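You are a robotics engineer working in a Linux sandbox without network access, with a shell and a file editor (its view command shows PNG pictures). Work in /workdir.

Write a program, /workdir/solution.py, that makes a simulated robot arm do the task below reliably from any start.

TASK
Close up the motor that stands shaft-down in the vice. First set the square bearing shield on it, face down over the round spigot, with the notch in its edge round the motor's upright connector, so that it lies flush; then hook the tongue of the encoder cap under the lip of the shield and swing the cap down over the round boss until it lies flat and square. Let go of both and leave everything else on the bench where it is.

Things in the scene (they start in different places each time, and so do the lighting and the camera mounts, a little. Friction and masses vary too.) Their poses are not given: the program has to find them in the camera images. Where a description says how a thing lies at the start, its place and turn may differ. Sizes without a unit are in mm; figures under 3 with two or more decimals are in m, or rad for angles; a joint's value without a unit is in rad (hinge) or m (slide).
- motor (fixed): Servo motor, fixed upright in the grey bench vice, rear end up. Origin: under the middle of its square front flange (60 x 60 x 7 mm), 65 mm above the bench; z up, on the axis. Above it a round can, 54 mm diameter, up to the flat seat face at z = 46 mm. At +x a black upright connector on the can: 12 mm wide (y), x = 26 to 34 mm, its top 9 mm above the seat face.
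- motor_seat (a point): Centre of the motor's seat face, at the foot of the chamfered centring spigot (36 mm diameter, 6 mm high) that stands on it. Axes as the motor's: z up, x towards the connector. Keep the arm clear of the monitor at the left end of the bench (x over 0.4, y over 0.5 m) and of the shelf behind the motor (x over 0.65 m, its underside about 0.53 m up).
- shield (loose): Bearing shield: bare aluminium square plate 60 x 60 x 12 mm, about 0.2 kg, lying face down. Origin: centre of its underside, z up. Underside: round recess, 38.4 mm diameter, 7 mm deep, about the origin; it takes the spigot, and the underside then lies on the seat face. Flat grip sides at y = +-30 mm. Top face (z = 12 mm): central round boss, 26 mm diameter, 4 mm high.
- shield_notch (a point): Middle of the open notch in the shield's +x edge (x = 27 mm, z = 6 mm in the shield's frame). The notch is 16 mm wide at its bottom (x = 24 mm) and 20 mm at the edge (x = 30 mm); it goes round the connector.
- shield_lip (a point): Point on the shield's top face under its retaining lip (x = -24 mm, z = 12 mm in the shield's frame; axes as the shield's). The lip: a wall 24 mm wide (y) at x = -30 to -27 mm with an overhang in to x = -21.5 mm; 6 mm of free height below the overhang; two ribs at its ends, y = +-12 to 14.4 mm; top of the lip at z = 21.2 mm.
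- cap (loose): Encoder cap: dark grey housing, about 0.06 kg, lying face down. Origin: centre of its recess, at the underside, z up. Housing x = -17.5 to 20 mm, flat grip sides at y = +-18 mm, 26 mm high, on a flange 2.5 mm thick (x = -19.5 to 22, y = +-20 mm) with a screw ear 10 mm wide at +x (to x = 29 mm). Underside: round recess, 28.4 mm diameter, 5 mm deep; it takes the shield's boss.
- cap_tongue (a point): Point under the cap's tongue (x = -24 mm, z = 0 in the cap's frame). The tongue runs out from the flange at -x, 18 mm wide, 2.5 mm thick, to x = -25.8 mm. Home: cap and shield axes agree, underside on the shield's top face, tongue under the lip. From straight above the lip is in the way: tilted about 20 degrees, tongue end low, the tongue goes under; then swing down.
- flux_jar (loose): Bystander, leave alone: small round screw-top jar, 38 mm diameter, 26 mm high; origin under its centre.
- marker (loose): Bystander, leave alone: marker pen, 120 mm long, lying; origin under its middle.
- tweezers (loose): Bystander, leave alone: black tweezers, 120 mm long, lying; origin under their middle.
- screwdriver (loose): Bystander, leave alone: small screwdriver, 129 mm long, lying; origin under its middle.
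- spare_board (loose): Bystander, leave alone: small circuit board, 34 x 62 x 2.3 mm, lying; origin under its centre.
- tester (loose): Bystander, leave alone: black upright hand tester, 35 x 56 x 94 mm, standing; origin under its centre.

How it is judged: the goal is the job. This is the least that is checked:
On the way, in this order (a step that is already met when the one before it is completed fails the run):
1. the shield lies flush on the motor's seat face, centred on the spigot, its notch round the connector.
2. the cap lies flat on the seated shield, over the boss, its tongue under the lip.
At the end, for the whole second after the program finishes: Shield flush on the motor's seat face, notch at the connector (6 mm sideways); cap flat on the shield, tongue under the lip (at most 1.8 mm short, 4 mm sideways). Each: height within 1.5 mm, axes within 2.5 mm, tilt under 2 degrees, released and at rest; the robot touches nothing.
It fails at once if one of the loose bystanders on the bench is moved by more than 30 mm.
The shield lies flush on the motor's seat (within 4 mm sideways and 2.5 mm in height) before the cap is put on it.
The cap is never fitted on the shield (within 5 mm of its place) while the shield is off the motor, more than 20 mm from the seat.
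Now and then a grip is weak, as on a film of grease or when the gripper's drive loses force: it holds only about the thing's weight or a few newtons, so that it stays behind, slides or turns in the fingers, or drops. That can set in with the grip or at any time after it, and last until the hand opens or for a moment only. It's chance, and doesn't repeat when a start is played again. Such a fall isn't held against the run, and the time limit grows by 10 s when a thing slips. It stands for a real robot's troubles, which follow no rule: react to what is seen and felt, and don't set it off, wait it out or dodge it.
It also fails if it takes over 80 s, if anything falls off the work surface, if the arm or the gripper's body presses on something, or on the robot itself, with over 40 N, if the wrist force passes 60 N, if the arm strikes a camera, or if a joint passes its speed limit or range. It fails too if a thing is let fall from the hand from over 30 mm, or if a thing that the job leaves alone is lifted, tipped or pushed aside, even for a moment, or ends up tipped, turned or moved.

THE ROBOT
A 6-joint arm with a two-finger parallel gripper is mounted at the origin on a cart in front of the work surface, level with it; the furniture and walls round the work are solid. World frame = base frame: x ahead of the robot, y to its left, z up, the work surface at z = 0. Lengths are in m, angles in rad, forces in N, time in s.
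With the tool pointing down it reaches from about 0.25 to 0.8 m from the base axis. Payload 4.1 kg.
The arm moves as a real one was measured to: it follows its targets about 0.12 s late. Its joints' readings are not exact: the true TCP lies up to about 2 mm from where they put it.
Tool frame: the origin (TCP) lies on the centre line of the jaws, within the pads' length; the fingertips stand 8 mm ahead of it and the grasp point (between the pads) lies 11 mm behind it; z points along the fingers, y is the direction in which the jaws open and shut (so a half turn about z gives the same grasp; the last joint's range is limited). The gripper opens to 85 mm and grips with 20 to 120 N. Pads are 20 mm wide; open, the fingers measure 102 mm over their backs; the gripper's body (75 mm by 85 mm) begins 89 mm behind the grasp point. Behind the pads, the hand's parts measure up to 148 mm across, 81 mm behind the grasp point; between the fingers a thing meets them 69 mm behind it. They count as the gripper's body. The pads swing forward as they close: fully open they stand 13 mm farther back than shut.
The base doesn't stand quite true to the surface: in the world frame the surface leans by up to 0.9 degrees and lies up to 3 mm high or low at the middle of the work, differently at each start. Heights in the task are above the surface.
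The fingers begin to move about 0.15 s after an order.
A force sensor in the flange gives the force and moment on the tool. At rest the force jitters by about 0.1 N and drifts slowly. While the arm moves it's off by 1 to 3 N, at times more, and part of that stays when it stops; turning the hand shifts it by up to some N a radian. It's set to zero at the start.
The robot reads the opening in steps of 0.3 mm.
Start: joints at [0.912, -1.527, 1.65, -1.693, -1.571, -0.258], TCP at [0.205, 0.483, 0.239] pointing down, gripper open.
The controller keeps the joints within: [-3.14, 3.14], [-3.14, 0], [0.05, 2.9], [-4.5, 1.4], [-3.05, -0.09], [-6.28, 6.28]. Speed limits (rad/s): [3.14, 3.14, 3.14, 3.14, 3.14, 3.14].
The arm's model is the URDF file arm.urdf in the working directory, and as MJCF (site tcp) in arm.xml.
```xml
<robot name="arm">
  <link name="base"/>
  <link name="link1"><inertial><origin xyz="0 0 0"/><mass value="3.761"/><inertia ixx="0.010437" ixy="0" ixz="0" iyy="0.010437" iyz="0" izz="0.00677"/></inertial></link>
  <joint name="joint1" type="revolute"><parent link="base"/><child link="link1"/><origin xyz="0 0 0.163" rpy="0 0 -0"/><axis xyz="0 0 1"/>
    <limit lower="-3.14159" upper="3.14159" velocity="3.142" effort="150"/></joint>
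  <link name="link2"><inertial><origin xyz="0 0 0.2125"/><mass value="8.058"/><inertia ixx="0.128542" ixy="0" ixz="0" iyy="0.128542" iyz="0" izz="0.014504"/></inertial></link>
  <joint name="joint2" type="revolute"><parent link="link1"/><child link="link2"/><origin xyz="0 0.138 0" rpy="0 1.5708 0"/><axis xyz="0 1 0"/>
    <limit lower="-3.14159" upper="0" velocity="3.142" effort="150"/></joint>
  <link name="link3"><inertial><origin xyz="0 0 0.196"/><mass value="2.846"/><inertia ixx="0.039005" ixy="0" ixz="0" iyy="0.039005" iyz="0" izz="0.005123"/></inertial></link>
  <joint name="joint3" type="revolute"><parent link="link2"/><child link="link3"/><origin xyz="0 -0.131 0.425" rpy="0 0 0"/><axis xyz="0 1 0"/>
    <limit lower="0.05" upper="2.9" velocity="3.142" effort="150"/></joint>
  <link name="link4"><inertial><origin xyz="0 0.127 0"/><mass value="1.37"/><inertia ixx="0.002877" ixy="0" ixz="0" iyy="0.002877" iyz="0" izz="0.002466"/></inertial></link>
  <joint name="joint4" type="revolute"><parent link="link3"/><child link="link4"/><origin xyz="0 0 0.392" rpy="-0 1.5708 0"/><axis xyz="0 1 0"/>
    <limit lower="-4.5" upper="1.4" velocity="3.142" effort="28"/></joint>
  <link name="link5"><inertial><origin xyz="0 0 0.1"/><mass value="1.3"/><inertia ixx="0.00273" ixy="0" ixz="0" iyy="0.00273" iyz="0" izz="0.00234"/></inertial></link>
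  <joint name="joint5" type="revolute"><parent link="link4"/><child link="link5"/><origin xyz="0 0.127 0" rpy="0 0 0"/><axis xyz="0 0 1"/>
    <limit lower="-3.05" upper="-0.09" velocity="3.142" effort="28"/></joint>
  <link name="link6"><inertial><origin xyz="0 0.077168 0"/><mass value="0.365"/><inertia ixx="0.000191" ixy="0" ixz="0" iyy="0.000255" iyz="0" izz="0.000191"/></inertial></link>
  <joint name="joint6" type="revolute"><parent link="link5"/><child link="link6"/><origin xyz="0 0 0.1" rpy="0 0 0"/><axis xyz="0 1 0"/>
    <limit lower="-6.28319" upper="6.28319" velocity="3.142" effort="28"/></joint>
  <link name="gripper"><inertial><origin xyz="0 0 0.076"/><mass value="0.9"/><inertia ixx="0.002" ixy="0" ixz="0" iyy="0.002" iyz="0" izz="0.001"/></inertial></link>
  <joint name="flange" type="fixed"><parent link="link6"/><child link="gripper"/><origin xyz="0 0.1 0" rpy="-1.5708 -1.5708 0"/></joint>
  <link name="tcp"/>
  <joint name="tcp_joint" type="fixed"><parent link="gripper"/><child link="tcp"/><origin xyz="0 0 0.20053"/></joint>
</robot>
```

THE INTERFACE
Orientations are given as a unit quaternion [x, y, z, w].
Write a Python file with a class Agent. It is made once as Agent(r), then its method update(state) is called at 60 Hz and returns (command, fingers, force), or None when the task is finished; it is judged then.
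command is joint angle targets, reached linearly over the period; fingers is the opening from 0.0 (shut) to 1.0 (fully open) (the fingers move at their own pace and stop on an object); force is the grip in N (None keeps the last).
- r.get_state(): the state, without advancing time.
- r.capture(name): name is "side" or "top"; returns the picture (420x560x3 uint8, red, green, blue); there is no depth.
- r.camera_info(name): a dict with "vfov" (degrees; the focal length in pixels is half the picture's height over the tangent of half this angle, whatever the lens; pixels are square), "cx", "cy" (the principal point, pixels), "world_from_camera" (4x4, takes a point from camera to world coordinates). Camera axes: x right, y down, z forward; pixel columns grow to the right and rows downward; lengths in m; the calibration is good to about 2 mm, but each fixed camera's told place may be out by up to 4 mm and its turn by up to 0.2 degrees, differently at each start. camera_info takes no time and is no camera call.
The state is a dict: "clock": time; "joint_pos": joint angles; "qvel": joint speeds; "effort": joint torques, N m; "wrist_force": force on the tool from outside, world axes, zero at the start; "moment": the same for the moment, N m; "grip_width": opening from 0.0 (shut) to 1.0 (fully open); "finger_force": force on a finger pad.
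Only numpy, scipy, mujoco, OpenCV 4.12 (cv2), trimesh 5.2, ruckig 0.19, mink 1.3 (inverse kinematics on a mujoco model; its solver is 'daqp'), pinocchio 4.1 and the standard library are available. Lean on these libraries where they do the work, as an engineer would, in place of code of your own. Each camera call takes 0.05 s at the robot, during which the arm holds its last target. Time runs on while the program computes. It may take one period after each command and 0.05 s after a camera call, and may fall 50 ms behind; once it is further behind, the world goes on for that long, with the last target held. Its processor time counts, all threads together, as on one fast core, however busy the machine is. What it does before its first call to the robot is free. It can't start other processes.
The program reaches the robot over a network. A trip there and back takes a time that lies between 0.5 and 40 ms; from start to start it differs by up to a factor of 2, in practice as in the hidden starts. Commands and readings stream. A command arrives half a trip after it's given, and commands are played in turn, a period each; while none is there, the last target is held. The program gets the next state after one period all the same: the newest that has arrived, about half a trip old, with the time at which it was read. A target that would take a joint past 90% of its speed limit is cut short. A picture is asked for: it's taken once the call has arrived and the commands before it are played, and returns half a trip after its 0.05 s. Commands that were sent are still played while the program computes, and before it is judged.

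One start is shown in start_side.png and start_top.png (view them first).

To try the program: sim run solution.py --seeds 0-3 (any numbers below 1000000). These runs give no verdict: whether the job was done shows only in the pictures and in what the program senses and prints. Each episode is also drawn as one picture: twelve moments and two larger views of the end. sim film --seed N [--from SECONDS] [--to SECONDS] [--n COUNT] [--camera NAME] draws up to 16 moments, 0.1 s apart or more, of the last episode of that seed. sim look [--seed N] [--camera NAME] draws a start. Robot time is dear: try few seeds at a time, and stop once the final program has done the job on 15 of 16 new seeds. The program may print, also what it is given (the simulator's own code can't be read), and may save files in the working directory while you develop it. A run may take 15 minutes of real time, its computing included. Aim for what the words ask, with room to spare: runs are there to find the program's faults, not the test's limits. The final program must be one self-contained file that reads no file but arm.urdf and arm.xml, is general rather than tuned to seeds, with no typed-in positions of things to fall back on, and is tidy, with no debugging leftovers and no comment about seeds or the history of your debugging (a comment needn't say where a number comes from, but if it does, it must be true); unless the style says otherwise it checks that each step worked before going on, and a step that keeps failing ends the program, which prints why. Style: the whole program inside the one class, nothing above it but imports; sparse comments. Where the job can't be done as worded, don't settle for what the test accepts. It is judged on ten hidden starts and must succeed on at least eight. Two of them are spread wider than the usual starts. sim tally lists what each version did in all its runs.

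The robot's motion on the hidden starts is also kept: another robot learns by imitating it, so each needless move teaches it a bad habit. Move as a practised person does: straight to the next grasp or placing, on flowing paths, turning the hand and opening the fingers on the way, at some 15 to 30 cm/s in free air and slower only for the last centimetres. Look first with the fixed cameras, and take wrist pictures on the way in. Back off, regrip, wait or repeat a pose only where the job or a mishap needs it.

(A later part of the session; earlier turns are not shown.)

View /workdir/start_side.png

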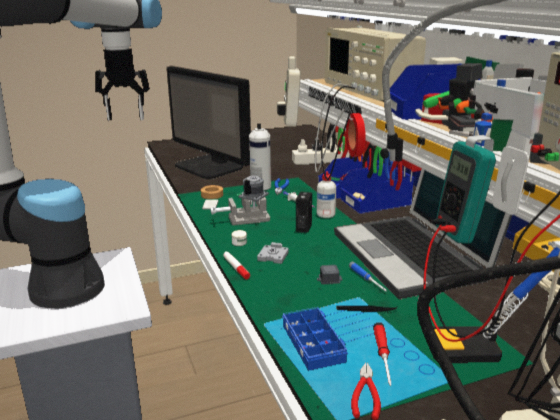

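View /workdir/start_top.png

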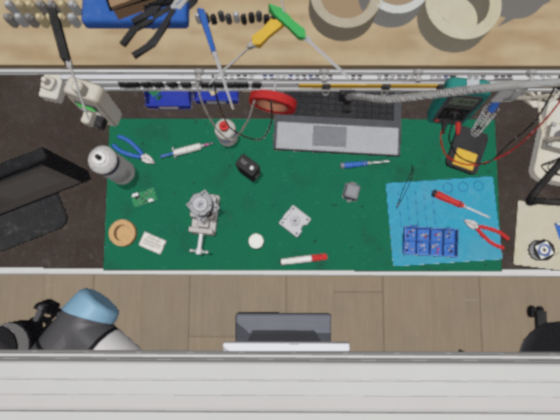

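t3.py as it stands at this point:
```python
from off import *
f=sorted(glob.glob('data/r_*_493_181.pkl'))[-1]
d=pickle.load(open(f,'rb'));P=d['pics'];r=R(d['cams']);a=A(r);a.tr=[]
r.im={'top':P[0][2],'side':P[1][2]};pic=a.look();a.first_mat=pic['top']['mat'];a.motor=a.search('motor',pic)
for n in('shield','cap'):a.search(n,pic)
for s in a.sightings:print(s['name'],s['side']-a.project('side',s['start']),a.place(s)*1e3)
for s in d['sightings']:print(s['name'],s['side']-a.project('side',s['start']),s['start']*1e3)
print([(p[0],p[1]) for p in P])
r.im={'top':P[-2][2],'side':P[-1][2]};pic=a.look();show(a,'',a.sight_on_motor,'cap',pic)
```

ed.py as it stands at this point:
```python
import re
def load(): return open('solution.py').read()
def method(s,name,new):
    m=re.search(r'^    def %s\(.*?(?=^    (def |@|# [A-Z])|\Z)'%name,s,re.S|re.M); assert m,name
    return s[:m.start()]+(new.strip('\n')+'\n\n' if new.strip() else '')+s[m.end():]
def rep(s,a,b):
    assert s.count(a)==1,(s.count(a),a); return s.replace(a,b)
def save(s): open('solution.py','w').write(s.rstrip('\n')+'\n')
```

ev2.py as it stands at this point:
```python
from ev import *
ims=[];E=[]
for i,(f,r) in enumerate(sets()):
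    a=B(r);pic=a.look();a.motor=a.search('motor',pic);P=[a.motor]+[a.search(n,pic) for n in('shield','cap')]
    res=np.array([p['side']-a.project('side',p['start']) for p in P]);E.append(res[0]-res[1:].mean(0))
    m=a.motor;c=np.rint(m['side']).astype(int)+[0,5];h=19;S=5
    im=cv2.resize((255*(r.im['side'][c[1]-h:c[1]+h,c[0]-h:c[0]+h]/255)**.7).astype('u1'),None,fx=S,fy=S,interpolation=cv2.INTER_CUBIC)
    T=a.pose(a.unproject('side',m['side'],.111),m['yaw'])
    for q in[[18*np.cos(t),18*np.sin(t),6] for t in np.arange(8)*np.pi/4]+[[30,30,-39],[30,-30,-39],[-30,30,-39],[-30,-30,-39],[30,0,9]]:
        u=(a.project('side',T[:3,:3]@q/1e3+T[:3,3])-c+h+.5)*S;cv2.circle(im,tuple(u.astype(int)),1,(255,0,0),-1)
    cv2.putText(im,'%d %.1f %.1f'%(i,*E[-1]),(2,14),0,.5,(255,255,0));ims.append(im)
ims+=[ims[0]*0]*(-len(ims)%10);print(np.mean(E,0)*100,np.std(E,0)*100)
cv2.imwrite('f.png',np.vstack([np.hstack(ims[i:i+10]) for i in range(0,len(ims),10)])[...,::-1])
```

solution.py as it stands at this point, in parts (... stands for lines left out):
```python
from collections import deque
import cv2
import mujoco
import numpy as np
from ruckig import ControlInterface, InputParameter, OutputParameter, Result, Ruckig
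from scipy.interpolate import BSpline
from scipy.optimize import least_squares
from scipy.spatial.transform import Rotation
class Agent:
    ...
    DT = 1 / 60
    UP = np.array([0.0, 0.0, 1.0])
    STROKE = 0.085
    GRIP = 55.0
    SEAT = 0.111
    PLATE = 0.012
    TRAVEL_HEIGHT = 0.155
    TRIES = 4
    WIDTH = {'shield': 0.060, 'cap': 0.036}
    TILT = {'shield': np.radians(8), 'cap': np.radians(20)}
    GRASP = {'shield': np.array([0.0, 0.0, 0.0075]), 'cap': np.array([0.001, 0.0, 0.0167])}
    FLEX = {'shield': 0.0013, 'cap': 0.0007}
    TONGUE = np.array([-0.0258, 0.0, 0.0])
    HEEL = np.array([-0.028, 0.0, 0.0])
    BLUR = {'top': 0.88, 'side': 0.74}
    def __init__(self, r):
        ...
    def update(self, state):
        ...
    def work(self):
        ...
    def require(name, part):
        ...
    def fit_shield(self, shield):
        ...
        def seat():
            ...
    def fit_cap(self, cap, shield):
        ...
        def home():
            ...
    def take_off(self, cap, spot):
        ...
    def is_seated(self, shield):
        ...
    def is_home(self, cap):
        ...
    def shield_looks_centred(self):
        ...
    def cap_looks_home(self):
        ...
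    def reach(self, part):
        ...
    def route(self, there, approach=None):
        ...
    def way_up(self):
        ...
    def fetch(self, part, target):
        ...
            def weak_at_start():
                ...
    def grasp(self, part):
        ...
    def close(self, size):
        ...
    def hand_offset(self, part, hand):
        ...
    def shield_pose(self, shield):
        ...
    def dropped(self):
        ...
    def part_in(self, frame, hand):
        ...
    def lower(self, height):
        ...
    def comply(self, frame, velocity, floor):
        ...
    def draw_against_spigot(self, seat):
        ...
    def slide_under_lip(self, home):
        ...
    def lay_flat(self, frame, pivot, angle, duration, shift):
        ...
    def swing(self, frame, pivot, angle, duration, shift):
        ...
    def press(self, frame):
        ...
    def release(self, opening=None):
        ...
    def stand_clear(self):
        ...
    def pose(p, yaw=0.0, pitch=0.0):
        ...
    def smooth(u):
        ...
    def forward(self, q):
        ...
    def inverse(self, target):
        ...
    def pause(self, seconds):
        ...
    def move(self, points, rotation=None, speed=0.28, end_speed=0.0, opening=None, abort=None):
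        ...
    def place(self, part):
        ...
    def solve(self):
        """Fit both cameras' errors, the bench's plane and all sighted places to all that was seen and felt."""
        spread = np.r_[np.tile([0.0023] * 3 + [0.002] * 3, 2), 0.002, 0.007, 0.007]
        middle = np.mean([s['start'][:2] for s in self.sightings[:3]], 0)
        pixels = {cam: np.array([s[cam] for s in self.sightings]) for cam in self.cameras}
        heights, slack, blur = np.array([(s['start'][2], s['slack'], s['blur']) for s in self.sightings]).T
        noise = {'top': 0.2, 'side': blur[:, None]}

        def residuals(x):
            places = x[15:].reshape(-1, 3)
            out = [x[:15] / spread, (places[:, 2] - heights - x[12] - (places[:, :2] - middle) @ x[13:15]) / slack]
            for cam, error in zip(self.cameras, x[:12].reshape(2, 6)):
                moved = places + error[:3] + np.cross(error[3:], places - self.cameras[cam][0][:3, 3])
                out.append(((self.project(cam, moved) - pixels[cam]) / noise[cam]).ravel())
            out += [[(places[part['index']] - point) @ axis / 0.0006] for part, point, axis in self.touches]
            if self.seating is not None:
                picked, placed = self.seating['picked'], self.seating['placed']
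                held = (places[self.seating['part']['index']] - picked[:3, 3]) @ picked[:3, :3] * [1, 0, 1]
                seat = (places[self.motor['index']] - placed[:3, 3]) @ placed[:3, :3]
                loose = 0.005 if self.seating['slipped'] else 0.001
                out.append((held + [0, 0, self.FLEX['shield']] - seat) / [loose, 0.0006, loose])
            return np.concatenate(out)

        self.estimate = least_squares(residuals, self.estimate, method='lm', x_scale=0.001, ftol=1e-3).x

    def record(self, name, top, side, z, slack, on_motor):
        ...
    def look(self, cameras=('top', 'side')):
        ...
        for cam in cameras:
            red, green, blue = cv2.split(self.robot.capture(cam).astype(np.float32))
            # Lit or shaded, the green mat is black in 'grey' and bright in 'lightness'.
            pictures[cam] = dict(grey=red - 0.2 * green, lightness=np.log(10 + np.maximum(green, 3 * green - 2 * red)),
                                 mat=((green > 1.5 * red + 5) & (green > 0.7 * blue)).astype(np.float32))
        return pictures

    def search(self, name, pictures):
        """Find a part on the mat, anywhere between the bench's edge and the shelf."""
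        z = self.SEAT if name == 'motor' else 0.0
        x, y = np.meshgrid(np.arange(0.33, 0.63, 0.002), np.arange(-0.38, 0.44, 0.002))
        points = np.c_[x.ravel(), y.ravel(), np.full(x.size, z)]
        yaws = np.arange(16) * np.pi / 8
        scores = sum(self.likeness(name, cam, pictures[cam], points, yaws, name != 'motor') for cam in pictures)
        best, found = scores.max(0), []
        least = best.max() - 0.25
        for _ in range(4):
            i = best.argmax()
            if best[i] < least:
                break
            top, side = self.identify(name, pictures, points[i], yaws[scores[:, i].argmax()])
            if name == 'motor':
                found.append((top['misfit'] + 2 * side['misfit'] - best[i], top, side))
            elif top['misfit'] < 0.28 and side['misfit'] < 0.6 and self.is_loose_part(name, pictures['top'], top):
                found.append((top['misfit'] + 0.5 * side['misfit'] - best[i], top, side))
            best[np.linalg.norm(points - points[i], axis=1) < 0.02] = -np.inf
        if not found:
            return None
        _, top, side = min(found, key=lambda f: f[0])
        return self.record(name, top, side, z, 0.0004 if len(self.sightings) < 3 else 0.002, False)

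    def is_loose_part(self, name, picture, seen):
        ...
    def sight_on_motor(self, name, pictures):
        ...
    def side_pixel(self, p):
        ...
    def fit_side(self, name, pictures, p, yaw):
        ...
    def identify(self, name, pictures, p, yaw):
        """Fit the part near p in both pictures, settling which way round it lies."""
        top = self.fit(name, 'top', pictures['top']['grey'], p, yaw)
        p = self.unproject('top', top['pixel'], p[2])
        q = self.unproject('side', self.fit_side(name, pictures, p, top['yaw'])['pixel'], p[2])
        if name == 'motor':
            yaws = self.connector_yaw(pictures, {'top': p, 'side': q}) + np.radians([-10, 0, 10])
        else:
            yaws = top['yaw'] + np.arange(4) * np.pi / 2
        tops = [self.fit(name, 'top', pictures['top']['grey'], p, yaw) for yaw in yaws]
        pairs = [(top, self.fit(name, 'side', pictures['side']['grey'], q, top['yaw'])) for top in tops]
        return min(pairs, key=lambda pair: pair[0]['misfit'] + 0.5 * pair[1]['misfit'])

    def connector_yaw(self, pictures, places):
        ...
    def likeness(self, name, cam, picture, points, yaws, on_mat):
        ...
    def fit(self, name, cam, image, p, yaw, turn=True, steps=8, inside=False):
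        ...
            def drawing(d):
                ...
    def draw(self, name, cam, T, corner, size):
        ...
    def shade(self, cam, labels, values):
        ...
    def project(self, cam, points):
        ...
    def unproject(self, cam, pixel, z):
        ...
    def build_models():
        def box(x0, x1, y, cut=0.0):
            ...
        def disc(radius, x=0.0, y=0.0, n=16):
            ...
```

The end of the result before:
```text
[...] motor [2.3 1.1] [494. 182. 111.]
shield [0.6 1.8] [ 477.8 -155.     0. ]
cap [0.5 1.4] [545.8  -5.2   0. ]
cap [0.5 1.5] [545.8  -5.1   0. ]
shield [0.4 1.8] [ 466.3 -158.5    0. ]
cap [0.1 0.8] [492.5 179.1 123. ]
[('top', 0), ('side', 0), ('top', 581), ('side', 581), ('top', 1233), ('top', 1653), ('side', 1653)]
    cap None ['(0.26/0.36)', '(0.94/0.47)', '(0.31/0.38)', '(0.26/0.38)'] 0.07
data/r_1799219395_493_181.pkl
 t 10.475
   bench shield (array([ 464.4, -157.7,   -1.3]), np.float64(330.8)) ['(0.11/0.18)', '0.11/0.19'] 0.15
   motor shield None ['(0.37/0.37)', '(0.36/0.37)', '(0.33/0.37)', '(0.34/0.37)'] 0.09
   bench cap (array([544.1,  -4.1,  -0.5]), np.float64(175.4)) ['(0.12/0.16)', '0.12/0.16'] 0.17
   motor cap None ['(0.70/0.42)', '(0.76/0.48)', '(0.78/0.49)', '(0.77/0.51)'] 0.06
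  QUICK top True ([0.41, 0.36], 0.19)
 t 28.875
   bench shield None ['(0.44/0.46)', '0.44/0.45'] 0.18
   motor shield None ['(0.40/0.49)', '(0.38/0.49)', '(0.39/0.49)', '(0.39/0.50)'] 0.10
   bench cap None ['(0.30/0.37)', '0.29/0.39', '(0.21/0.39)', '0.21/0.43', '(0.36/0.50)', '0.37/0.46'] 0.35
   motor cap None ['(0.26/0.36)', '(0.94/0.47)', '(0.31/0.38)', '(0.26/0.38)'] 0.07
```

```bash
cd /workdir; cat >> t3.py <<'E'
import cv2
r.im={'top':P[0][2],'side':P[1][2]};pic=a.look();m=a.motor
for dx in(-3,-2,-1,0,1):
  for dy in (-1,1):
    t=a.fit('motor','side',pic['side']['grey'],a.unproject('side',m['side']+[dx,dy],.111),m['yaw']);print(dx,dy,t['pixel']-m['side'],round(np.degrees(t['yaw']-m['yaw']),1),round(t['misfit'],3))
c=np.rint(m['side']).astype(int)+[0,5];h=22;S=14
im=cv2.resize((255*(r.im['side'][c[1]-h:c[1]+h,c[0]-h:c[0]+h]/255)**.7).astype('u1'),None,fx=S,fy=S,interpolation=cv2.INTER_CUBIC)
T=a.pose(a.unproject('side',m['side'],.111),m['yaw'])
for q in[[r*np.cos(t),r*np.sin(t),z] for t in np.arange(16)*np.pi/8 for r,z in((18,6),(27,0))]+[[30,30,-39],[30,-30,-39],[-30,30,-39],[-30,-30,-39],[30,0,9]]:
    u=(a.project('side',T[:3,:3]@q/1e3+T[:3,3])-c+h+.5)*S;cv2.circle(im,tuple(u.astype(int)),3,(255,0,0),-1)
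cv2.imwrite('f.png',im[...,::-1])
E
python t3.py | tail -10
```

View /workdir/f.png

```text
-3 -1 [-1.8  0.9] -1.0 0.349
-3 1 [-1.9  0.8] 0.5 0.361
-2 -1 [-1.7  0.8] -1.2 0.353
-2 1 [-1.7  0.8] -0.6 0.361
-1 -1 [-1.7  0.9] -1.2 0.355
-1 1 [-1.7  0.8] -0.7 0.362
0 -1 [-1.7  0.9] -0.8 0.352
0 1 [-1.8  0.8] -0.2 0.36
1 -1 [-1.7  0.8] -1.8 0.347
1 1 [-1.8  0.8] -0.6 0.352
```

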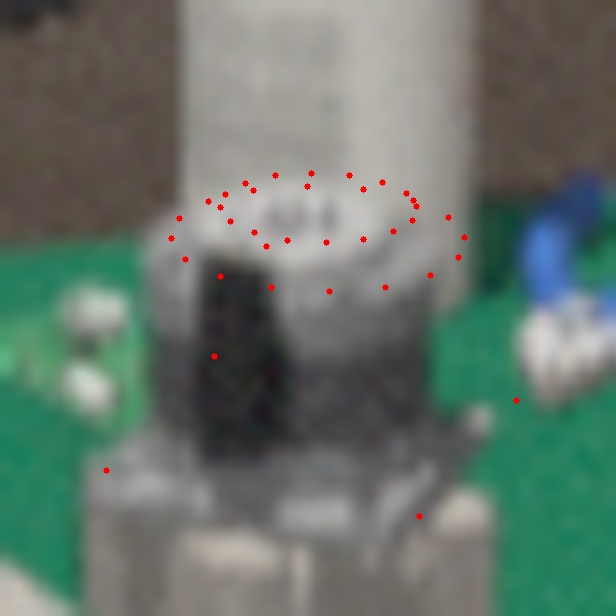

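```bash
cd /workdir; python - <<'E'
from ed import *
s=load()
s=rep(s,"""        return min(pairs, key=lambda pair: pair[0]['misfit'] + 0.5 * pair[1]['misfit'])
""","""        top, side = min(pairs, key=lambda pair: pair[0]['misfit'] + 0.5 * pair[1]['misfit'])
        if name == 'motor':
            side = self.fit_side(name, pictures, self.unproject('top', top['pixel'], p[2]), top['yaw'])
        return tuple(self.fit(name, cam, pictures[cam]['grey'], self.unproject(cam, seen['pixel'], p[2]), top['yaw'])
                     for cam, seen in (('top', top), ('side', side)))
""")
save(s)
E
python ev2.py; python off.py > o.txt;  grep "bare\|bench shield (" o.txt|cut -c1-90;  grep "motor cap (" o.txt | cut -c14-45 | sort | uniq | paste - - - -; awk '/bench cap None/{getline; if ($0 ~ /None/) print "MISSED", $0}' o.txt; grep "QUICK" o.txt | sort | grep "side\|False" | paste - -; python ev.py > o2.txt; grep -c NONE o2.txt; cut -d'|' -f1,4 o2.txt | cut -c1-26,42- | paste - - -
```

```bash
cd /workdir; sed -n 1,420p solution.py
```

```text
[-16.3   2.7] [54.9 93.3]
   bench shield (array([ 516.5, -156.9,   -3.2]), np.float64(214.6)) ['(0.10/0.16)', '0.10
   bench shield (array([ 466.5, -159.1,   -0.9]), np.float64(330.7)) ['(0.11/0.18)', '0.11
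(array([ 0. , -0.4, 13.8]), np.f	(array([ 0.6,  0.3, 12.4]), np.f	(array([ 0.6,  1. , 12.6]), np.f	(array([ 0.7,  0.7, 14. ]), np.f
(array([ 0.8,  0.7, 14. ]), np.f	(array([ 0.8, -0.3, 11.6]), np.f	(array([ 0.9, -0. , 13.4]), np.f	(array([ 0.9, -0.4, 13.4]), np.f
(array([ 1.1,  0.3, 13.5]), np.f	(array([ 1.2, -0.1, 13. ]), np.f	(array([ 1.3, -1.2, 13.3]), np.f	(array([ 1.4,  0. , 13.7]), np.f
(array([ 1.4,  1. , 12.7]), np.f	(array([ 5.9,  1.6, 16.5]), np.f	(array([-0.1, -0.4, 13. ]), np.f	(array([-0.2, -0.8, 13.5]), np.f
(array([-0.3, -0.3, 14. ]), np.f	(array([-0.5, -2.1, 14. ]), np.f	(array([-0.6,  0.1, 13.4]), np.f	(array([-0.6, -0.2, 14. ]), np.f
(array([-0.7,  0. , 13.6]), np.f	(array([-1.5, -0.2, 13.8]), np.f	(array([-10.8,  -8.2,   7.7]), n	(array([-2.1, -2.9, 15. ]), np.f
(array([-2.5, -0.7, 13.9]), np.f	(array([-3.3, -0.8, 13.7]), np.f	(array([-8.4, -2.4, 14.5]), np.f	
MISSED    motor cap None ['(0.66/0.69)', '(0.96/0.53)', '(0.95/0.73)', '(0.92/0.71)'] 0.07
  QUICK side False ([-0.3, -1.31], 0.49)	  QUICK side True ([-0.04, -0.38], 0.43)
  QUICK side True ([-0.06, -0.35], 0.41)	  QUICK side True ([-0.13, -0.55], 0.39)
  QUICK side True ([-0.32, -0.39], 0.35)	  QUICK side True ([-0.4, -0.57], 0.32)
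  QUICK side True ([-0.69, -0.38], 0.4)	  QUICK side True ([-1.38, -0.32], 0.44)
  QUICK side True ([0.18, -0.1], 0.41)	  QUICK side True ([0.18, -0.47], 0.4)
  QUICK side True ([0.35, -0.63], 0.25)	  QUICK side True ([0.42, -0.51], 0.43)
  QUICK side True ([0.5, 0.01], 0.38)	  QUICK side True ([0.51, -0.29], 0.34)
  QUICK side True ([0.51, -0.39], 0.34)	  QUICK side True ([0.63, -0.34], 0.36)
  QUICK side True ([0.72, -0.3], 0.4)	  QUICK side True ([0.79, -0.65], 0.39)
  QUICK side True ([0.85, -0.71], 0.28)	  QUICK side True ([0.85, -0.86], 0.3)
0
 0  524  277 y214.7 d  1.6.5| 0.68	 1  552  285 y223.6 d  2.2.2| 0.69	 2  434  236 y201.8 d  3.2.6| 0.70
 3  498  218 y180.1 d -1.4.9| 0.68	 4  568  211 y184.9 d -3.4.4| 0.63	 5  534  198 y183.3 d -2.9.0| 0.65
 6  476  193 y200.7 d -0.5.8| 0.61	 7  522  293 y215.4 d  0.7.5| 0.92	 8  553  295 y216.9 d -0.4.6| 0.64
 9  493  260 y238.3 d  2.2.4| 0.67	10  460  153 y179.3 d  0.5.8| 0.66	11  553  173 y213.5 d  1.6.2| 0.95
12  454  162 y231.8 d  1.0.2| 0.71	13  516  177 y195.7 d -0.4.4| 0.65	14  555  221 y200.5 d -2.0.0| 0.64
15  573  211 y217.6 d  2.1.8| 0.63	16  540  237 y219.4 d -1.5.0| 1.01	17  487  138 y183.4 d -0.5.1| 0.67
18  535  218 y192.1 d -2.1.5| 0.70	19  527  269 y203.8 d -0.5.9| 0.69	20  523  159 y203.5 d  3.1.5| 0.65
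21  553  194 y231.5 d -0.8.4| 0.63	22  564  196 y214.7 d  1.8.1| 0.94	23  499  254 y218.7 d -0.9.0| 1.58
24  499  193 y226.3 d  1.2.4| 0.61	25  464  232 y190.4 d -2.2.4| 0.66	26  487  211 y207.2 d  0.9.3| 0.67
27  543  177 y227.2 d  0.9.1| 0.68	28  496  262 y212.3 d  4.4.9| 0.70	29  516  224 y225.7 d -0.6.3| 0.64
30  534  261 y200.5 d  3.6.3| 0.68	31  468  237 y216.8 d  3.1.0| 0.64	32  584  149 y245.5 d -0.2.5| 0.63
33  485  205 y205.3 d  3.5.5| 0.69	34  448  213 y225.9 d  2.5.3| 0.62	35  530  194 y212.1 d  5.0.9| 0.66
36  529  212 y215.8 d  3.4.8| 0.68	37  476  192 y211.7 d  1.4.5| 0.68	38  526  236 y204.4 d -1.8.4| 0.69
39  546  223 y222.8 d  2.4.3| 0.67	40  477  201 y226.4 d  2.8.0| 0.67	41  485  197 y198.9 d  1.1.3| 0.82
42  416  213 y245.1 d  0.5.8| 0.67	43  524  287 y197.2 d -2.8.7| 0.69	44  567  207 y188.5 d  1.7.1| 1.19
45  571  158 y190.5 d -0.9.1| 0.72	46  501  198 y204.7 d -0.3.8| 0.74	47  533  156 y192.7 d -2.8.0| 0.86
48  507  225 y223.8 d  2.4.4| 0.64	49  470  255 y209.6 d  3.1.7| 0.66	50  513  183 y211.6 d  3.3.1| 0.69
51  454  139 y191.1 d  0.8.6| 0.67	52  537  203 y183.0 d -1.4.7| 0.68	53  543  285 y184.1 d -1.1.5| 0.68
54  579  117 y198.6 d -0.4.0| 1.04	55  528  142 y235.6 d -2.8.2| 0.79	56  469  123 y191.1 d -2.2.6| 0.71
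57  579  166 y223.0 d -0.6.3| 1.01	58  487  213 y188.9 d -1.0.7| 0.73	59  494  182 y233.3 d  0.7.5| 0.71
```

```text
from collections import deque

import cv2
import mujoco
import numpy as np
from ruckig import ControlInterface, InputParameter, OutputParameter, Result, Ruckig
from scipy.interpolate import BSpline
from scipy.optimize import least_squares
from scipy.spatial.transform import Rotation


class Agent:
    """Seats the bearing shield on the motor, then hooks the encoder cap on to it.

    The cameras' errors are larger than the clearances, so sightings and touches are fused
    in one estimate, and each part goes in tilted and finds its place by feel.
    """

    DT = 1 / 60
    UP = np.array([0.0, 0.0, 1.0])
    STROKE = 0.085
    GRIP = 55.0
    SEAT = 0.111
    PLATE = 0.012
    TRAVEL_HEIGHT = 0.155
    TRIES = 4
    WIDTH = {'shield': 0.060, 'cap': 0.036}
    TILT = {'shield': np.radians(8), 'cap': np.radians(20)}
    GRASP = {'shield': np.array([0.0, 0.0, 0.0075]), 'cap': np.array([0.001, 0.0, 0.0167])}
    FLEX = {'shield': 0.0013, 'cap': 0.0007}
    TONGUE = np.array([-0.0258, 0.0, 0.0])
    HEEL = np.array([-0.028, 0.0, 0.0])
    BLUR = {'top': 0.88, 'side': 0.74}

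    def __init__(self, r):
        cv2.setNumThreads(1)
        self.robot = r
        self.models = self.build_models()
        self.arm = mujoco.MjModel.from_xml_path('arm.xml')
        self.data = mujoco.MjData(self.arm)
        self.cameras = {}
        for cam in ('top', 'side'):
            info = r.camera_info(cam)
            self.cameras[cam] = (np.array(info['world_from_camera']), 210 / np.tan(np.radians(info['vfov'] / 2)),
                                 np.array([info['cx'], info['cy']]))
        self.q = np.array(r.get_state()['joint_pos'])
        self.goal = self.forward(self.q)
        self.opening = self.STROKE
        self.forces, self.moments = deque(maxlen=12), deque(maxlen=12)
        self.sightings, self.touches, self.estimate = [], [], np.zeros(15)
        self.held, self.seating, self.slipped = None, None, False
        self.job = self.work()

    def update(self, state):
        self.tcp = self.forward(state['joint_pos'])
        self.width = state['grip_width'] * self.STROKE
        self.pad_force = state['finger_force']
        self.forces.append(np.array(state['wrist_force']))
        self.moments.append(np.array(state['moment']))
        if self.held and self.pad_force < 0.6 * self.GRIP:
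            self.slipped = True
        try:
            next(self.job)
        except StopIteration:
            return None
        except RuntimeError as reason:
            print('Stopped:', reason)
            return None
        self.q = self.inverse(self.goal)
        return self.q, self.opening / self.STROKE, self.GRIP

    # The job

    def work(self):
        pictures = self.look()
        self.first_mat = pictures['top']['mat']
        self.motor = self.require('motor', self.search('motor', pictures))
        shield, cap = (self.require(name, self.search(name, pictures)) for name in ('shield', 'cap'))
        tries = {'shield': 0, 'cap': 0}
        while not self.is_home(cap):
            name = 'cap' if cap['on_motor'] or self.is_seated(shield) else 'shield'
            tries[name] += 1
            if tries[name] > self.TRIES:
                raise RuntimeError(f'the {name} is not in place after {self.TRIES} tries')
            if cap['on_motor']:
                yield from self.reach(cap)
                yield from self.take_off(cap, spot)
            else:
                spot = self.pose(self.place(cap), cap['yaw'])
                yield from self.reach(cap if name == 'cap' else shield)
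                if name == 'shield' and (yield from self.fit_shield(shield)):
                    yield from self.reach(cap)
                    name = 'cap' if self.shield_looks_centred() else 'shield'
                if name == 'cap' and (yield from self.fit_cap(cap, shield)):
                    break
            print(f'The {name} may not be in place; looking again.')
            yield from self.stand_clear()
            pictures = self.look()
            cap = self.require('cap', self.search('cap', pictures) or self.sight_on_motor('cap', pictures))
            if not cap['on_motor']:
                shield = self.require('shield', self.search('shield', pictures) or self.sight_on_motor('shield', pictures))
        print('The shield is seated and the cap is home.')

    @staticmethod
    def require(name, part):
        if part is None:
            raise RuntimeError(f'the {name} is not to be seen, or is not the right way up')
        return part

    def fit_shield(self, shield):
        """Lip side low, the recess is hooked over the spigot, drawn against it and laid flat."""
        self.seating, tilt = None, self.TILT['shield']

        def seat():
            return self.pose(self.place(self.motor), self.motor['yaw'])

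        if not (yield from self.fetch(shield, lambda: seat() @ self.pose([-0.003, 0, 0.005], pitch=-tilt))):
            return False
        frame = seat()
        hooked = yield from self.draw_against_spigot(frame)
        flat = yield from self.lay_flat(frame, self.HEEL, tilt, 0.7, -0.002)
        if hooked and flat:
            self.seating = dict(part=shield, picked=self.grasp_pose, placed=self.tcp.copy(), slipped=self.slipped)
            self.solve()
        yield from self.release()
        return hooked and flat

    def fit_cap(self, cap, shield):
        """Tongue low, the cap slides down the boss's edge and under the lip, then swings flat."""
        tilt = self.TILT['cap']
        entry = self.pose([-0.0178, 0, 0.0022], pitch=-tilt) @ self.pose(-self.TONGUE)

        def home():
            return self.shield_pose(shield) @ self.pose([0, 0, self.PLATE])

        if not (yield from self.fetch(cap, lambda: home() @ entry)):
            return False
        frame = home()
        hooked = yield from self.slide_under_lip(frame)
        flat = yield from self.lay_flat(frame, self.TONGUE, tilt, 1.1, 0.0009)
        yield from self.release()
        if not (hooked and flat) or self.slipped:
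            return False
        yield from self.move([self.goal[:3, 3] - 0.06 * self.goal[:3, 2]])
        yield from self.pause(0.1)
        return self.cap_looks_home()

    def take_off(self, cap, spot):
        """Unhook a cap that sits askew and set it back on the bench."""
        if not (yield from self.grasp(cap)):
            return
        tilted = self.goal @ self.in_hand @ self.pose(self.TONGUE + [0.002, 0, 0.001], pitch=-self.TILT['cap'])
        for back in (0, 0.009):
            hand = tilted @ self.pose([back, 0, 0] - self.TONGUE) @ np.linalg.inv(self.in_hand)
            yield from self.move([hand[:3, 3]], hand[:3, :3], speed=0.03)
        hand = spot @ np.linalg.inv(self.in_hand)
        yield from self.move(self.route(hand[:3, 3] + 0.016 * self.UP, self.UP), hand[:3, :3], end_speed=0.025)
        if (yield from self.lower(hand[2, 3])):
            yield from self.release()

    def is_seated(self, shield):
        off = self.place(shield) - self.place(self.motor)
        return np.hypot(*off[:2]) < 0.003 and off[2] < 0.002 and np.cos(shield['yaw'] - self.motor['yaw']) > 0.98

    def is_home(self, cap):
        """The cap lies this low only if both it and the shield are flat."""
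        off = self.place(cap) - self.place(self.motor) - self.PLATE * self.UP
        return np.hypot(*off[:2]) < 0.0035 and -0.002 < off[2] < 0.0027 and np.cos(cap['yaw'] - self.motor['yaw']) > 0.97

    def shield_looks_centred(self):
        seen = self.fit('shield', 'top', self.look(['top'])['top']['grey'], self.motor['start'], self.motor['yaw'])
        off = np.linalg.norm(self.unproject('top', seen['pixel'], self.SEAT) - self.motor['start'])
        return seen['misfit'] < 0.4 and off < 0.0035 and np.cos(seen['yaw'] - self.motor['yaw']) > 0.98

    def cap_looks_home(self):
        p = self.unproject('side', self.motor['side'], self.SEAT) + self.PLATE * self.UP
        seen = self.fit('cap', 'side', self.look(['side'])['side']['grey'], p, self.motor['yaw'], turn=False)
        across, down = seen['pixel'] - self.project('side', p)
        return seen['misfit'] < 0.65 and abs(across) < 1.4 and abs(down) < 1.1

    # Handling

    def reach(self, part):
        name, yaw = part['name'], part['yaw']
        # The hand leans at the grasp so that it stays clear of the shelf when the part is tilted.
        lean = np.radians(3 if name == 'shield' else 11 - 3 * np.cos(yaw) - 6 * np.cos(self.motor['yaw']))
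        grasps = [self.pose(self.place(part), yaw) @ self.pose(self.GRASP[name], pitch=lean) @ np.diag([s, -s, -1, 1])
                  for s in (1, -1)]
        target = max(grasps, key=lambda T: T[:3, 1] @ self.goal[:3, 1])
        yield from self.move(self.route(target[:3, 3], -target[:3, 2]), target[:3, :3], opening=self.WIDTH[name] + 0.019)

    def route(self, there, approach=None):
        """Corners of a path that leaves upward, passes over the things on the bench and comes down on the place."""
        here, fall = self.goal[:3, 3], self.TRAVEL_HEIGHT - there[2]
        if approach is not None:
            return self.way_up() + [there + h * approach for h in (max(fall, 0.065), 0.04, 0)]
        if np.hypot(*(there - here)[:2]) < 0.025:
            top = max(here[2], there[2]) + 0.012
            return [np.r_[here[:2], top], np.r_[there[:2], top], there]
        return self.way_up() + [there + max(fall, 0.02) * self.UP, there]

    def way_up(self):
        here = self.goal[:3, 3]
        if here[2] > self.TRAVEL_HEIGHT + 0.01:
            return []
        return [here + h * self.UP for h in (0.022, max(self.TRAVEL_HEIGHT - here[2], 0.05))]

    def fetch(self, part, target):
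        """Pick the part up, carry it over target() and lower it until it touches."""
        for _ in range(3):
            if not (yield from self.grasp(part)):
                return False
            start, hand = self.goal.copy(), target() @ np.linalg.inv(self.in_hand)

            def weak_at_start():
                return self.slipped and np.linalg.norm(self.tcp[:3, 3] - start[:3, 3]) < 0.01

            if not (yield from self.move(self.route(hand[:3, 3] + 0.014 * self.UP), hand[:3, :3], end_speed=0.025,
                                         abort=weak_at_start)) and not self.dropped():
                print(f'The grip on the {self.held} went weak; gripping again.')
                yield from self.move([start[:3, 3] + 0.001 * self.UP], start[:3, :3], speed=0.05)
                yield from self.release()
                yield from self.move([start[:3, 3]], speed=0.05)
                continue
            return (yield from self.lower(hand[2, 3]))
        return False

    def grasp(self, part):
        name, size = part['name'], self.WIDTH[part['name']]
        for _ in range(3):
            offset = yield from self.close(size)
            if abs(self.width - size + 0.002) > 0.007:
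                print(f'The {name} is not between the fingers.')
                break
            if 'felt' not in part and not part['on_motor']:
                part['felt'] = offset
                self.touches.append((part, self.goal[:3, 3] + offset * self.goal[:3, 1], self.goal[:3, 1].copy()))
                self.solve()
            if self.pad_force > 0.8 * self.GRIP:
                self.held, self.slipped, self.grasp_pose = name, False, self.goal.copy()
                self.in_hand = self.hand_offset(part, self.grasp_pose)
                return True
            print(f'The grip on the {name} is weak; gripping again.')
            yield from self.release(size + 0.010)
        yield from self.release(size + 0.019)
        return False

    def close(self, size):
        """Close the fingers; returns how far off centre the part lay, from when and which pad met it first."""
        first, push = None, 0.0
        self.opening = self.width
        for _ in range(70):
            self.opening = self.opening - 0.055 * self.DT if self.opening > size - 0.005 else 0.0
            before = self.width
            if first is None:
                moment, place = np.mean(list(self.moments)[-4:], 0), self.tcp[:3, 3]
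            yield
            if first is None and self.pad_force > 0.005:
                first = (before + self.width) / 2
            if first is not None and self.width > size and self.pad_force < 3:
                bent = (self.tcp[:3, 3] - place) @ self.tcp[:3, 1]
                push += 15000 * bent - (self.moments[-1] - moment) @ self.tcp[:3, 0] / 0.2
            if self.pad_force > 0.8 * self.GRIP or self.width < size - 0.012:
                break
        return np.sign(push) * ((first or size) - size) / 2

    def hand_offset(self, part, hand):
        """The part's pose in the tool frame: the pads centre it, and carry it forward as they squeeze."""
        offset = np.linalg.inv(hand) @ self.pose(self.place(part), part['yaw'])
        offset[1, 3] = 0
        offset[2, 3] += self.FLEX[part['name']]
        return offset

    def shield_pose(self, shield):
        """Where the seated shield lies: as the hand left it, unless it had moved in the fingers."""
        if self.seating is None:
            return self.pose(self.place(shield), shield['yaw'])
        T = self.seating['placed'] @ self.hand_offset(self.seating['part'], self.seating['picked'])
        yaw = np.arctan2(T[1, 0], T[0, 0])
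        if self.seating['slipped']:
            return self.pose(self.place(self.motor), yaw) @ self.pose([0.0006, 0, 0.0006])
        return self.pose(T[:3, 3], yaw)

    def dropped(self):
        return self.held is not None and self.width < self.WIDTH[self.held] - 0.010

    def part_in(self, frame, hand):
        return (np.linalg.inv(frame) @ hand @ self.in_hand)[:3, 3]

    def lower(self, height):
        """Lower the part until it touches, which is expected with the hand at this height."""
        while not self.dropped():
            gap = self.goal[2, 3] - height
            self.tare = np.mean(list(self.forces)[:6], 0)
            if gap < -0.003 or self.forces[-1][2] - self.tare[2] > (1.8 if gap < 0.006 else 4.0):
                return True
            self.goal[2, 3] -= np.interp(gap, [0.002, 0.009], [0.007, 0.012 if self.slipped else 0.025]) * self.DT
            yield
        print(f'The {self.held} slipped out of the hand.')
        self.held = None
        return False

    def comply(self, frame, velocity, floor):
        """One step at a velocity in the frame, giving way to the contact force and staying above the floor."""
        force = (np.mean(list(self.forces)[-3:], 0) - self.tare) @ frame[:3, :3]
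        give = force - np.clip(force, [-0.8, -0.8, 0], [0.8, 0.8, 0])
        velocity = np.clip(velocity + give * [0.0006, 0.0007, 0.0005], -0.012, 0.012)
        if self.part_in(frame, self.goal)[2] < floor:
            velocity[2] = max(velocity[2], 0)
        self.goal[:3, 3] += frame[:3, :3] @ velocity * self.DT
        return force, velocity

    def draw_against_spigot(self, seat):
        """Bearing down, slide the shield towards the connector until the spigot stops it."""
        stopped = 0
        for _ in range(240):
            x = self.part_in(seat, self.goal)[0]
            _, velocity = self.comply(seat, np.array([np.interp(x, [-0.002, 0.001], [0.007, 0.0045]), 0, -0.004]), 0.0)
            stopped = stopped + 1 if velocity[0] < 0.0022 and np.abs(velocity[1:]).max() < 0.0012 else 0
            if stopped > 3 or x > 0.006:
                return -0.002 < x < 0.006
            yield
        return False

    def slide_under_lip(self, home):
        """Slide the tongue in lightly and only so far: a few newtons on the lip tip the shield off its spigot."""
        for _ in range(240):
            x = self.part_in(home, self.goal)[0]
            speed, sink = np.interp(x, [-0.002, 0.001], [0.0035, 0.008]), np.interp(x, [0, 0.0015], [0.0015, 0.004])
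            force, _ = self.comply(home, np.array([-speed, 0, -sink]), 0.006)
            if x < -0.0039 or force[0] - 0.35 * max(force[2], 0) > (1.5 if x < -0.001 else 3):
                return x < -0.001
            yield
        return False

    def lay_flat(self, frame, pivot, angle, duration, shift):
        """Swing the part down and press it home; True if it then lies firm and low."""
        before = self.part_in(frame, self.tcp)[2]
        yield from self.swing(frame, pivot, angle, duration, shift)
        firm = yield from self.press(frame)
        height = self.part_in(frame, self.tcp)[2]
        if abs(before - height + pivot[0] * np.sin(angle) + 0.0007) > 0.0016:
            self.slipped = True  # it did not sink as far as the swing should take it: it has turned in the fingers
        return firm and height < 0.0025

    def swing(self, frame, pivot, angle, duration, shift):
        """Lay the part flat about one of its points, easing it off the wall by shift; slower if it meets resistance."""
        progress = 0.0
        while progress < 1:
            force, _ = self.comply(frame, np.array([0, 0, -0.002]), -0.003)
            step = np.interp(force[2], [9, 16], [1, 0.15]) * self.DT / duration
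            share, progress = self.smooth(progress + step) - self.smooth(progress), progress + step
            centre = (self.goal @ self.in_hand @ self.pose(pivot))[:3, 3]
            turn = Rotation.from_rotvec(frame[:3, 1] * angle * share).as_matrix()
            self.goal[:3, :3] = turn @ self.goal[:3, :3]
            self.goal[:3, 3] = centre + turn @ (self.goal[:3, 3] - centre) + frame[:3, 0] * shift * share
            yield

    def press(self, frame):
        """Bear down until the part stands still; False if nothing bears it."""
        still = 0
        for _ in range(150):
            force, velocity = self.comply(frame, np.array([0, 0, -0.004]), -0.0035)
            still = still + 1 if np.abs(velocity).max() < 0.0008 else 0
            if still > 5:
                return force[2] > 5
            yield
        return False

    def release(self, opening=None):
        self.opening = opening or self.WIDTH[self.held] + 0.016
        self.held = None
        for _ in range(60):
            self.goal[:3, 3] += 0.15 * (self.tcp[:3, 3] - self.goal[:3, 3])
            yield
            if self.width > self.opening - 0.008:
                break

    def stand_clear(self):
        """Draw the arm back over the cart, out of both cameras' view of the bench."""
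        there = np.array([0.27, np.clip(self.goal[1, 3], 0.12, 0.3), self.TRAVEL_HEIGHT + 0.04])
        upright = self.pose(there, np.arctan2(self.goal[1, 0], self.goal[0, 0]))[:3, :3] @ np.diag([1, -1, -1])
        yield from self.move(self.way_up() + [there], upright, opening=self.STROKE)
        yield from self.pause(0.1)

    # Motion

    @staticmethod
    def pose(p, yaw=0.0, pitch=0.0):
        c, s, cp, sp = np.cos(yaw), np.sin(yaw), np.cos(pitch), np.sin(pitch)
        return np.array([[c * cp, -s, c * sp, p[0]], [s * cp, c, s * sp, p[1]], [-sp, 0, cp, p[2]], [0, 0, 0, 1.0]])

    @staticmethod
    def smooth(u):
        u = np.clip(u, 0, 1)
        return u * u * (3 - 2 * u)

    def forward(self, q):
        self.data.qpos[:] = q
        mujoco.mj_kinematics(self.arm, self.data)
        T = np.eye(4)
        T[:3, :3], T[:3, 3] = self.data.site('tcp').xmat.reshape(3, 3), self.data.site('tcp').xpos
        return T

    def inverse(self, target):
        q, J = self.q.copy(), np.zeros((6, 6))
        for _ in range(3):
            T = self.forward(q)
            mujoco.mj_comPos(self.arm, self.data)
            mujoco.mj_jacSite(self.arm, self.data, J[:3], J[3:], self.arm.site('tcp').id)
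            turn = Rotation.from_matrix(target[:3, :3] @ T[:3, :3].T).as_rotvec()
            q += np.linalg.solve(J, np.r_[target[:3, 3] - T[:3, 3], turn])
        return np.clip(q, *self.arm.jnt_range.T)

    def pause(self, seconds):
        for _ in range(round(seconds / self.DT)):
            yield

    def move(self, points, rotation=None, speed=0.28, end_speed=0.0, opening=None, abort=None):
        """Follow a spline through the corners, turning the hand on the way; False if cut short by a drop or abort()."""
```

```bash
cd /workdir; python - <<'E'
from ed import *
s=load()
s=method(s,'fetch','''
    def fetch(self, part, target):
        """Pick the part up, carry it over target() and lower it until it touches."""
        def weak_at_start():
            return self.slipped and np.linalg.norm(self.tcp[:3, 3] - start) < 0.008

        def pressing():
            return self.forces[-1][2] - unloaded > 8

        for _ in range(self.TRIES):
            unloaded = self.forces[-1][2]
            if not (yield from self.grasp(part)):
                return False
            start, hand = self.goal[:3, 3].copy(), target() @ np.linalg.inv(self.in_hand)
            path = self.route(hand[:3, 3] + 0.014 * self.UP)
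            if (yield from self.move(path, hand[:3, :3], end_speed=0.025, abort=weak_at_start)) or self.dropped():
                return (yield from self.lower(hand[2, 3]))
            print(f'The grip on the {self.held} went weak; gripping again.')
            yield from self.move([start + 0.001 * self.UP], speed=0.014, abort=pressing)
            yield from self.release()
            yield from self.move([start], speed=0.05)
        return False
''')
s=rep(s,"self.lay_flat(frame, self.HEEL, tilt, 0.7, -0.002)","self.lay_flat(frame, self.HEEL, tilt, duration=0.7, shift=-0.002, leeway=0.0035)")
s=rep(s,"self.lay_flat(frame, self.TONGUE, tilt, 1.1, 0.0009)","self.lay_flat(frame, self.TONGUE, tilt, duration=1.1, shift=0.0009, leeway=0.002)")
s=rep(s,"def lay_flat(self, frame, pivot, angle, duration, shift):","def lay_flat(self, frame, pivot, angle, duration, shift, leeway):")
s=rep(s,"firm and height < 0.0025","firm and height < leeway")
s=rep(s,"off[2] < 0.002 and","off[2] < 0.0025 and")
s=rep(s,"                push += 15000 * bent - (self.moments[-1] - moment) @ self.tcp[:3, 0] / 0.2\n","                push += self.STIFFNESS * bent - (self.moments[-1] - moment) @ self.tcp[:3, 0] / self.TOOL_LENGTH\n")
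s=rep(s,"    GRIP = 55.0\n","    GRIP = 55.0\n    STIFFNESS = 15000.0\n    TOOL_LENGTH = 0.2\n")
s=rep(s,"        tries = {'shield': 0, 'cap': 0}\n","        spot, tries = None, {'shield': 0, 'cap': 0}\n")
s=rep(s,"""            cap = self.require('cap', self.search('cap', pictures) or self.sight_on_motor('cap', pictures))
            if not cap['on_motor']:
                shield = self.require('shield', self.search('shield', pictures) or self.sight_on_motor('shield', pictures))
""","""            cap = self.locate('cap', pictures)
            if not cap['on_motor']:
                shield = self.locate('shield', pictures)
""")
s=rep(s,"""        self.motor = self.require('motor', self.search('motor', pictures))
        shield, cap = (self.require(name, self.search(name, pictures)) for name in ('shield', 'cap'))
""","""        self.motor = self.locate('motor', pictures)
        shield, cap = self.locate('shield', pictures), self.locate('cap', pictures)
""")
a=s.index("    @staticmethod\n    def require");b=s.index("    def fit_shield");s=s[:a]+s[b:]
s=rep(s,"    def search(self","""    def locate(self, name, pictures):
        part = self.search(name, pictures)
        if part is None and len(self.sightings) >= 3:
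            part = self.sight_on_motor(name, pictures)
        if part is None:
            raise RuntimeError(f'the {name} is not to be seen, or is not the right way up')
        return part

    def search(self""")
s=rep(s,"        self.job = self.work()\n","        self.motor = self.first_mat = self.in_hand = self.grasp_pose = self.tare = None\n        self.job = self.work()\n")
s=rep(s,"        return np.hypot(*off[:2]) < 0.0035 and -0.002 < off[2] < 0.0027 and np.cos(cap['yaw'] - self.motor['yaw']) > 0.97","        square = np.cos(cap['yaw'] - self.motor['yaw']) > 0.97\n        return square and np.hypot(*off[:2]) < 0.0035 and -0.002 < off[2] < 0.0027")
s=rep(s,"        yield from self.move(self.route(target[:3, 3], -target[:3, 2]), target[:3, :3], opening=self.WIDTH[name] + 0.019)","        path = self.route(target[:3, 3], -target[:3, 2])\n        yield from self.move(path, target[:3, :3], opening=self.WIDTH[name] + 0.019)")
s=s.replace("s['blur']","s['noise']").replace("blur=0.2","noise=0.2").replace("heights, slack, blur =","heights, slack, side_noise =").replace("blur[:, None]","side_noise[:, None]")
save(s)
E
awk 'length>120{print FILENAME": "FNR": "$0}' solution.py; sed -n '/# Estimation/,/def likeness/p' solution.py
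```

```text
solution.py: 563:             if top['misfit'] < (0.32 if name == 'shield' else 0.6) and side['misfit'] < 0.6 and abs(across) < 2 and down < 2:
solution.py: 576:         return min((self.fit(name, 'side', pictures['side']['grey'], self.unproject('side', pixel, p[2]), yaw, turn=False)
    # Estimation

    def place(self, part):
        i = 15 + 3 * part['index']
        return self.estimate[i:i + 3]

    def solve(self):
        """Fit both cameras' errors, the bench's plane and all sighted places to all that was seen and felt."""
        spread = np.r_[np.tile([0.0023] * 3 + [0.002] * 3, 2), 0.002, 0.007, 0.007]
        middle = np.mean([s['start'][:2] for s in self.sightings[:3]], 0)
        pixels = {cam: np.array([s[cam] for s in self.sightings]) for cam in self.cameras}
        heights, slack, side_noise = np.array([(s['start'][2], s['slack'], s['noise']) for s in self.sightings]).T
        noise = {'top': 0.2, 'side': side_noise[:, None]}

        def residuals(x):
            places = x[15:].reshape(-1, 3)
            out = [x[:15] / spread, (places[:, 2] - heights - x[12] - (places[:, :2] - middle) @ x[13:15]) / slack]
            for cam, error in zip(self.cameras, x[:12].reshape(2, 6)):
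                moved = places + error[:3] + np.cross(error[3:], places - self.cameras[cam][0][:3, 3])
                out.append(((self.project(cam, moved) - pixels[cam]) / noise[cam]).ravel())
            out += [[(places[part['index']] - point) @ axis / 0.0006] for part, point, axis in self.touches]
            if self.seating is not None:
                picked, placed = self.seating['picked'], self.seating['placed']
                held = (places[self.seating['part']['index']] - picked[:3, 3]) @ picked[:3, :3] * [1, 0, 1]
                seat = (places[self.motor['index']] - placed[:3, 3]) @ placed[:3, :3]
                loose = 0.005 if self.seating['slipped'] else 0.001
                out.append((held + [0, 0, self.FLEX['shield']] - seat) / [loose, 0.0006, loose])
            return np.concatenate(out)

        self.estimate = least_squares(residuals, self.estimate, method='lm', x_scale=0.001, ftol=1e-3).x

    def record(self, name, top, side, z, slack, on_motor):
        start = self.unproject('top', top['pixel'], z)
        turn = np.angle(np.exp(1j * (side['yaw'] - top['yaw'])))
        part = dict(name=name, top=top['pixel'], side=side['pixel'], yaw=top['yaw'] + 0.25 * np.clip(turn, -0.05, 0.05),
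                    noise=0.2 if side['misfit'] < 0.47 else 0.5, start=start, slack=slack,
                    on_motor=on_motor, index=len(self.sightings))
        self.sightings.append(part)
        self.estimate = np.r_[self.estimate, start]
        self.solve()
        return part

    # Vision

    def look(self, cameras=('top', 'side')):
        pictures = {}
        for cam in cameras:
            red, green, blue = cv2.split(self.robot.capture(cam).astype(np.float32))
            # Lit or shaded, the green mat is black in 'grey' and bright in 'lightness'.
            pictures[cam] = dict(grey=red - 0.2 * green, lightness=np.log(10 + np.maximum(green, 3 * green - 2 * red)),
                                 mat=((green > 1.5 * red + 5) & (green > 0.7 * blue)).astype(np.float32))
        return pictures

    def locate(self, name, pictures):
        part = self.search(name, pictures)
        if part is None and len(self.sightings) >= 3:
            part = self.sight_on_motor(name, pictures)
        if part is None:
            raise RuntimeError(f'the {name} is not to be seen, or is not the right way up')
        return part

    def search(self, name, pictures):
        """Find a part on the mat, anywhere between the bench's edge and the shelf."""
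        z = self.SEAT if name == 'motor' else 0.0
        x, y = np.meshgrid(np.arange(0.33, 0.63, 0.002), np.arange(-0.38, 0.44, 0.002))
        points = np.c_[x.ravel(), y.ravel(), np.full(x.size, z)]
        yaws = np.arange(16) * np.pi / 8
        scores = sum(self.likeness(name, cam, pictures[cam], points, yaws, name != 'motor') for cam in pictures)
        best, found = scores.max(0), []
        least = best.max() - 0.25
        for _ in range(4):
            i = best.argmax()
            if best[i] < least:
                break
            top, side = self.identify(name, pictures, points[i], yaws[scores[:, i].argmax()])
            if name == 'motor':
                found.append((top['misfit'] + 2 * side['misfit'] - best[i], top, side))
            elif top['misfit'] < 0.28 and side['misfit'] < 0.6 and self.is_loose_part(name, pictures['top'], top):
                found.append((top['misfit'] + 0.5 * side['misfit'] - best[i], top, side))
            best[np.linalg.norm(points - points[i], axis=1) < 0.02] = -np.inf
        if not found:
            return None
        _, top, side = min(found, key=lambda f: f[0])
        return self.record(name, top, side, z, 0.0004 if len(self.sightings) < 3 else 0.002, False)

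    def is_loose_part(self, name, picture, seen):
        """A part has mat round it, and after the first look it can only lie on what was mat or a part then."""
        p, angles = self.unproject('top', seen['pixel'], 0), np.arange(24) * np.pi / 12
        ring = self.WIDTH[name] * np.c_[np.cos(angles), np.sin(angles), 0 * angles]
        around, under = (tuple(np.rint(self.project('top', p + k * ring)).astype(int).T[::-1]) for k in (0.8, 0.3))
        if picture['mat'][around].mean() < 0.4:
            return False
        return (len(self.sightings) < 3 or self.first_mat[under].mean() > 0.4
                or any(np.linalg.norm(p - part['start']) < 0.035 for part in self.sightings[1:3]))

    def sight_on_motor(self, name, pictures):
        """Find a part lying on the motor, in place or not."""
        z, yaw = self.SEAT + (self.PLATE if name == 'cap' else 0), self.motor['yaw']
        points = np.r_[self.motor['start'][:2], z] + 0.001 * np.mgrid[-14:15, -14:15, 0:1].reshape(3, -1).T
        yaws = yaw + np.radians([-20, -10, 0, 10, 20])
        shape = 'housing' if name == 'cap' else name  # the cap's flange is lost in its shadow on the shield
        scores = self.likeness(shape, 'top', pictures['top'], points, yaws, on_mat=False)
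        k, i = np.unravel_index(scores.argmax(), scores.shape)
        starts = [(points[i], yaws[k])]
        starts += [(self.pose(points.mean(0), yaw)[:3] @ [x, 0, 0, 1], yaw) for x in (-0.005, 0, 0.005)]
        found = []
        for start in starts:
            top = self.fit(shape, 'top', pictures['top']['grey'], *start, steps=4, inside=name == 'cap')
            p = self.unproject('top', top['pixel'], z)
            side = self.fit_side(name, pictures, p, top['yaw'])
            across, down = side['pixel'] - self.side_pixel(p)
            if top['misfit'] < (0.32 if name == 'shield' else 0.6) and side['misfit'] < 0.6 and abs(across) < 2 and down < 2:
                found.append((top['misfit'] + side['misfit'] + 0.1 * abs(across), top, side))
        return self.record(name, *min(found, key=lambda f: f[0])[1:], z, 0.02, True) if found else None

    def side_pixel(self, p):
        """Where the side camera shows a point that the top camera puts at p, going by the motor."""
        return self.project('side', p) + self.motor['side'] - self.project('side', self.motor['start'])

    def fit_side(self, name, pictures, p, yaw):
        if name == 'motor':
            pixels = self.project('side', p) + 2.5 * np.mgrid[-1:2, -1:2].reshape(2, -1).T
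        else:
            pixels = self.side_pixel(p) + [[0, -1.5], [0, 1.5]]
        return min((self.fit(name, 'side', pictures['side']['grey'], self.unproject('side', pixel, p[2]), yaw, turn=False)
                    for pixel in pixels), key=lambda seen: seen['misfit'])

    def identify(self, name, pictures, p, yaw):
        """Fit the part near p in both pictures, settling which way round it lies."""
        top = self.fit(name, 'top', pictures['top']['grey'], p, yaw)
        p = self.unproject('top', top['pixel'], p[2])
        q = self.unproject('side', self.fit_side(name, pictures, p, top['yaw'])['pixel'], p[2])
        if name == 'motor':
            yaws = self.connector_yaw(pictures, {'top': p, 'side': q}) + np.radians([-10, 0, 10])
        else:
            yaws = top['yaw'] + np.arange(4) * np.pi / 2
        tops = [self.fit(name, 'top', pictures['top']['grey'], p, yaw) for yaw in yaws]
        pairs = [(top, self.fit(name, 'side', pictures['side']['grey'], q, top['yaw'])) for top in tops]
        top, side = min(pairs, key=lambda pair: pair[0]['misfit'] + 0.5 * pair[1]['misfit'])
        if name == 'motor':
            side = self.fit_side(name, pictures, self.unproject('top', top['pixel'], p[2]), top['yaw'])
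        return tuple(self.fit(name, cam, pictures[cam]['grey'], self.unproject(cam, seen['pixel'], p[2]), top['yaw'])
                     for cam, seen in (('top', top), ('side', side)))

    def connector_yaw(self, pictures, places):
        """The motor's turn at which the connector's outline is darkest against its surroundings."""
        yaws, size = np.radians(np.arange(0, 360, 4)), 47
        connector, evidence = self.models['motor']['basis'][:, [3, 5]].sum(1), np.zeros(len(yaws))
        for cam, p in places.items():
            centre = np.rint(self.project(cam, p))
            patch = cv2.getRectSubPix(pictures[cam]['lightness'], (size, size), tuple(centre))
            for i, yaw in enumerate(yaws):
                inner = self.shade(cam, self.draw('motor', cam, self.pose(p, yaw), centre - size // 2, size), connector)
                outer = cv2.GaussianBlur(inner, (0, 0), 1.5)
                evidence[i] += ((outer - inner) * patch).sum() / (np.linalg.norm(outer - inner) + 0.3)
        return yaws[evidence.argmax()]

    def likeness(self, name, cam, picture, points, yaws, on_mat):
```

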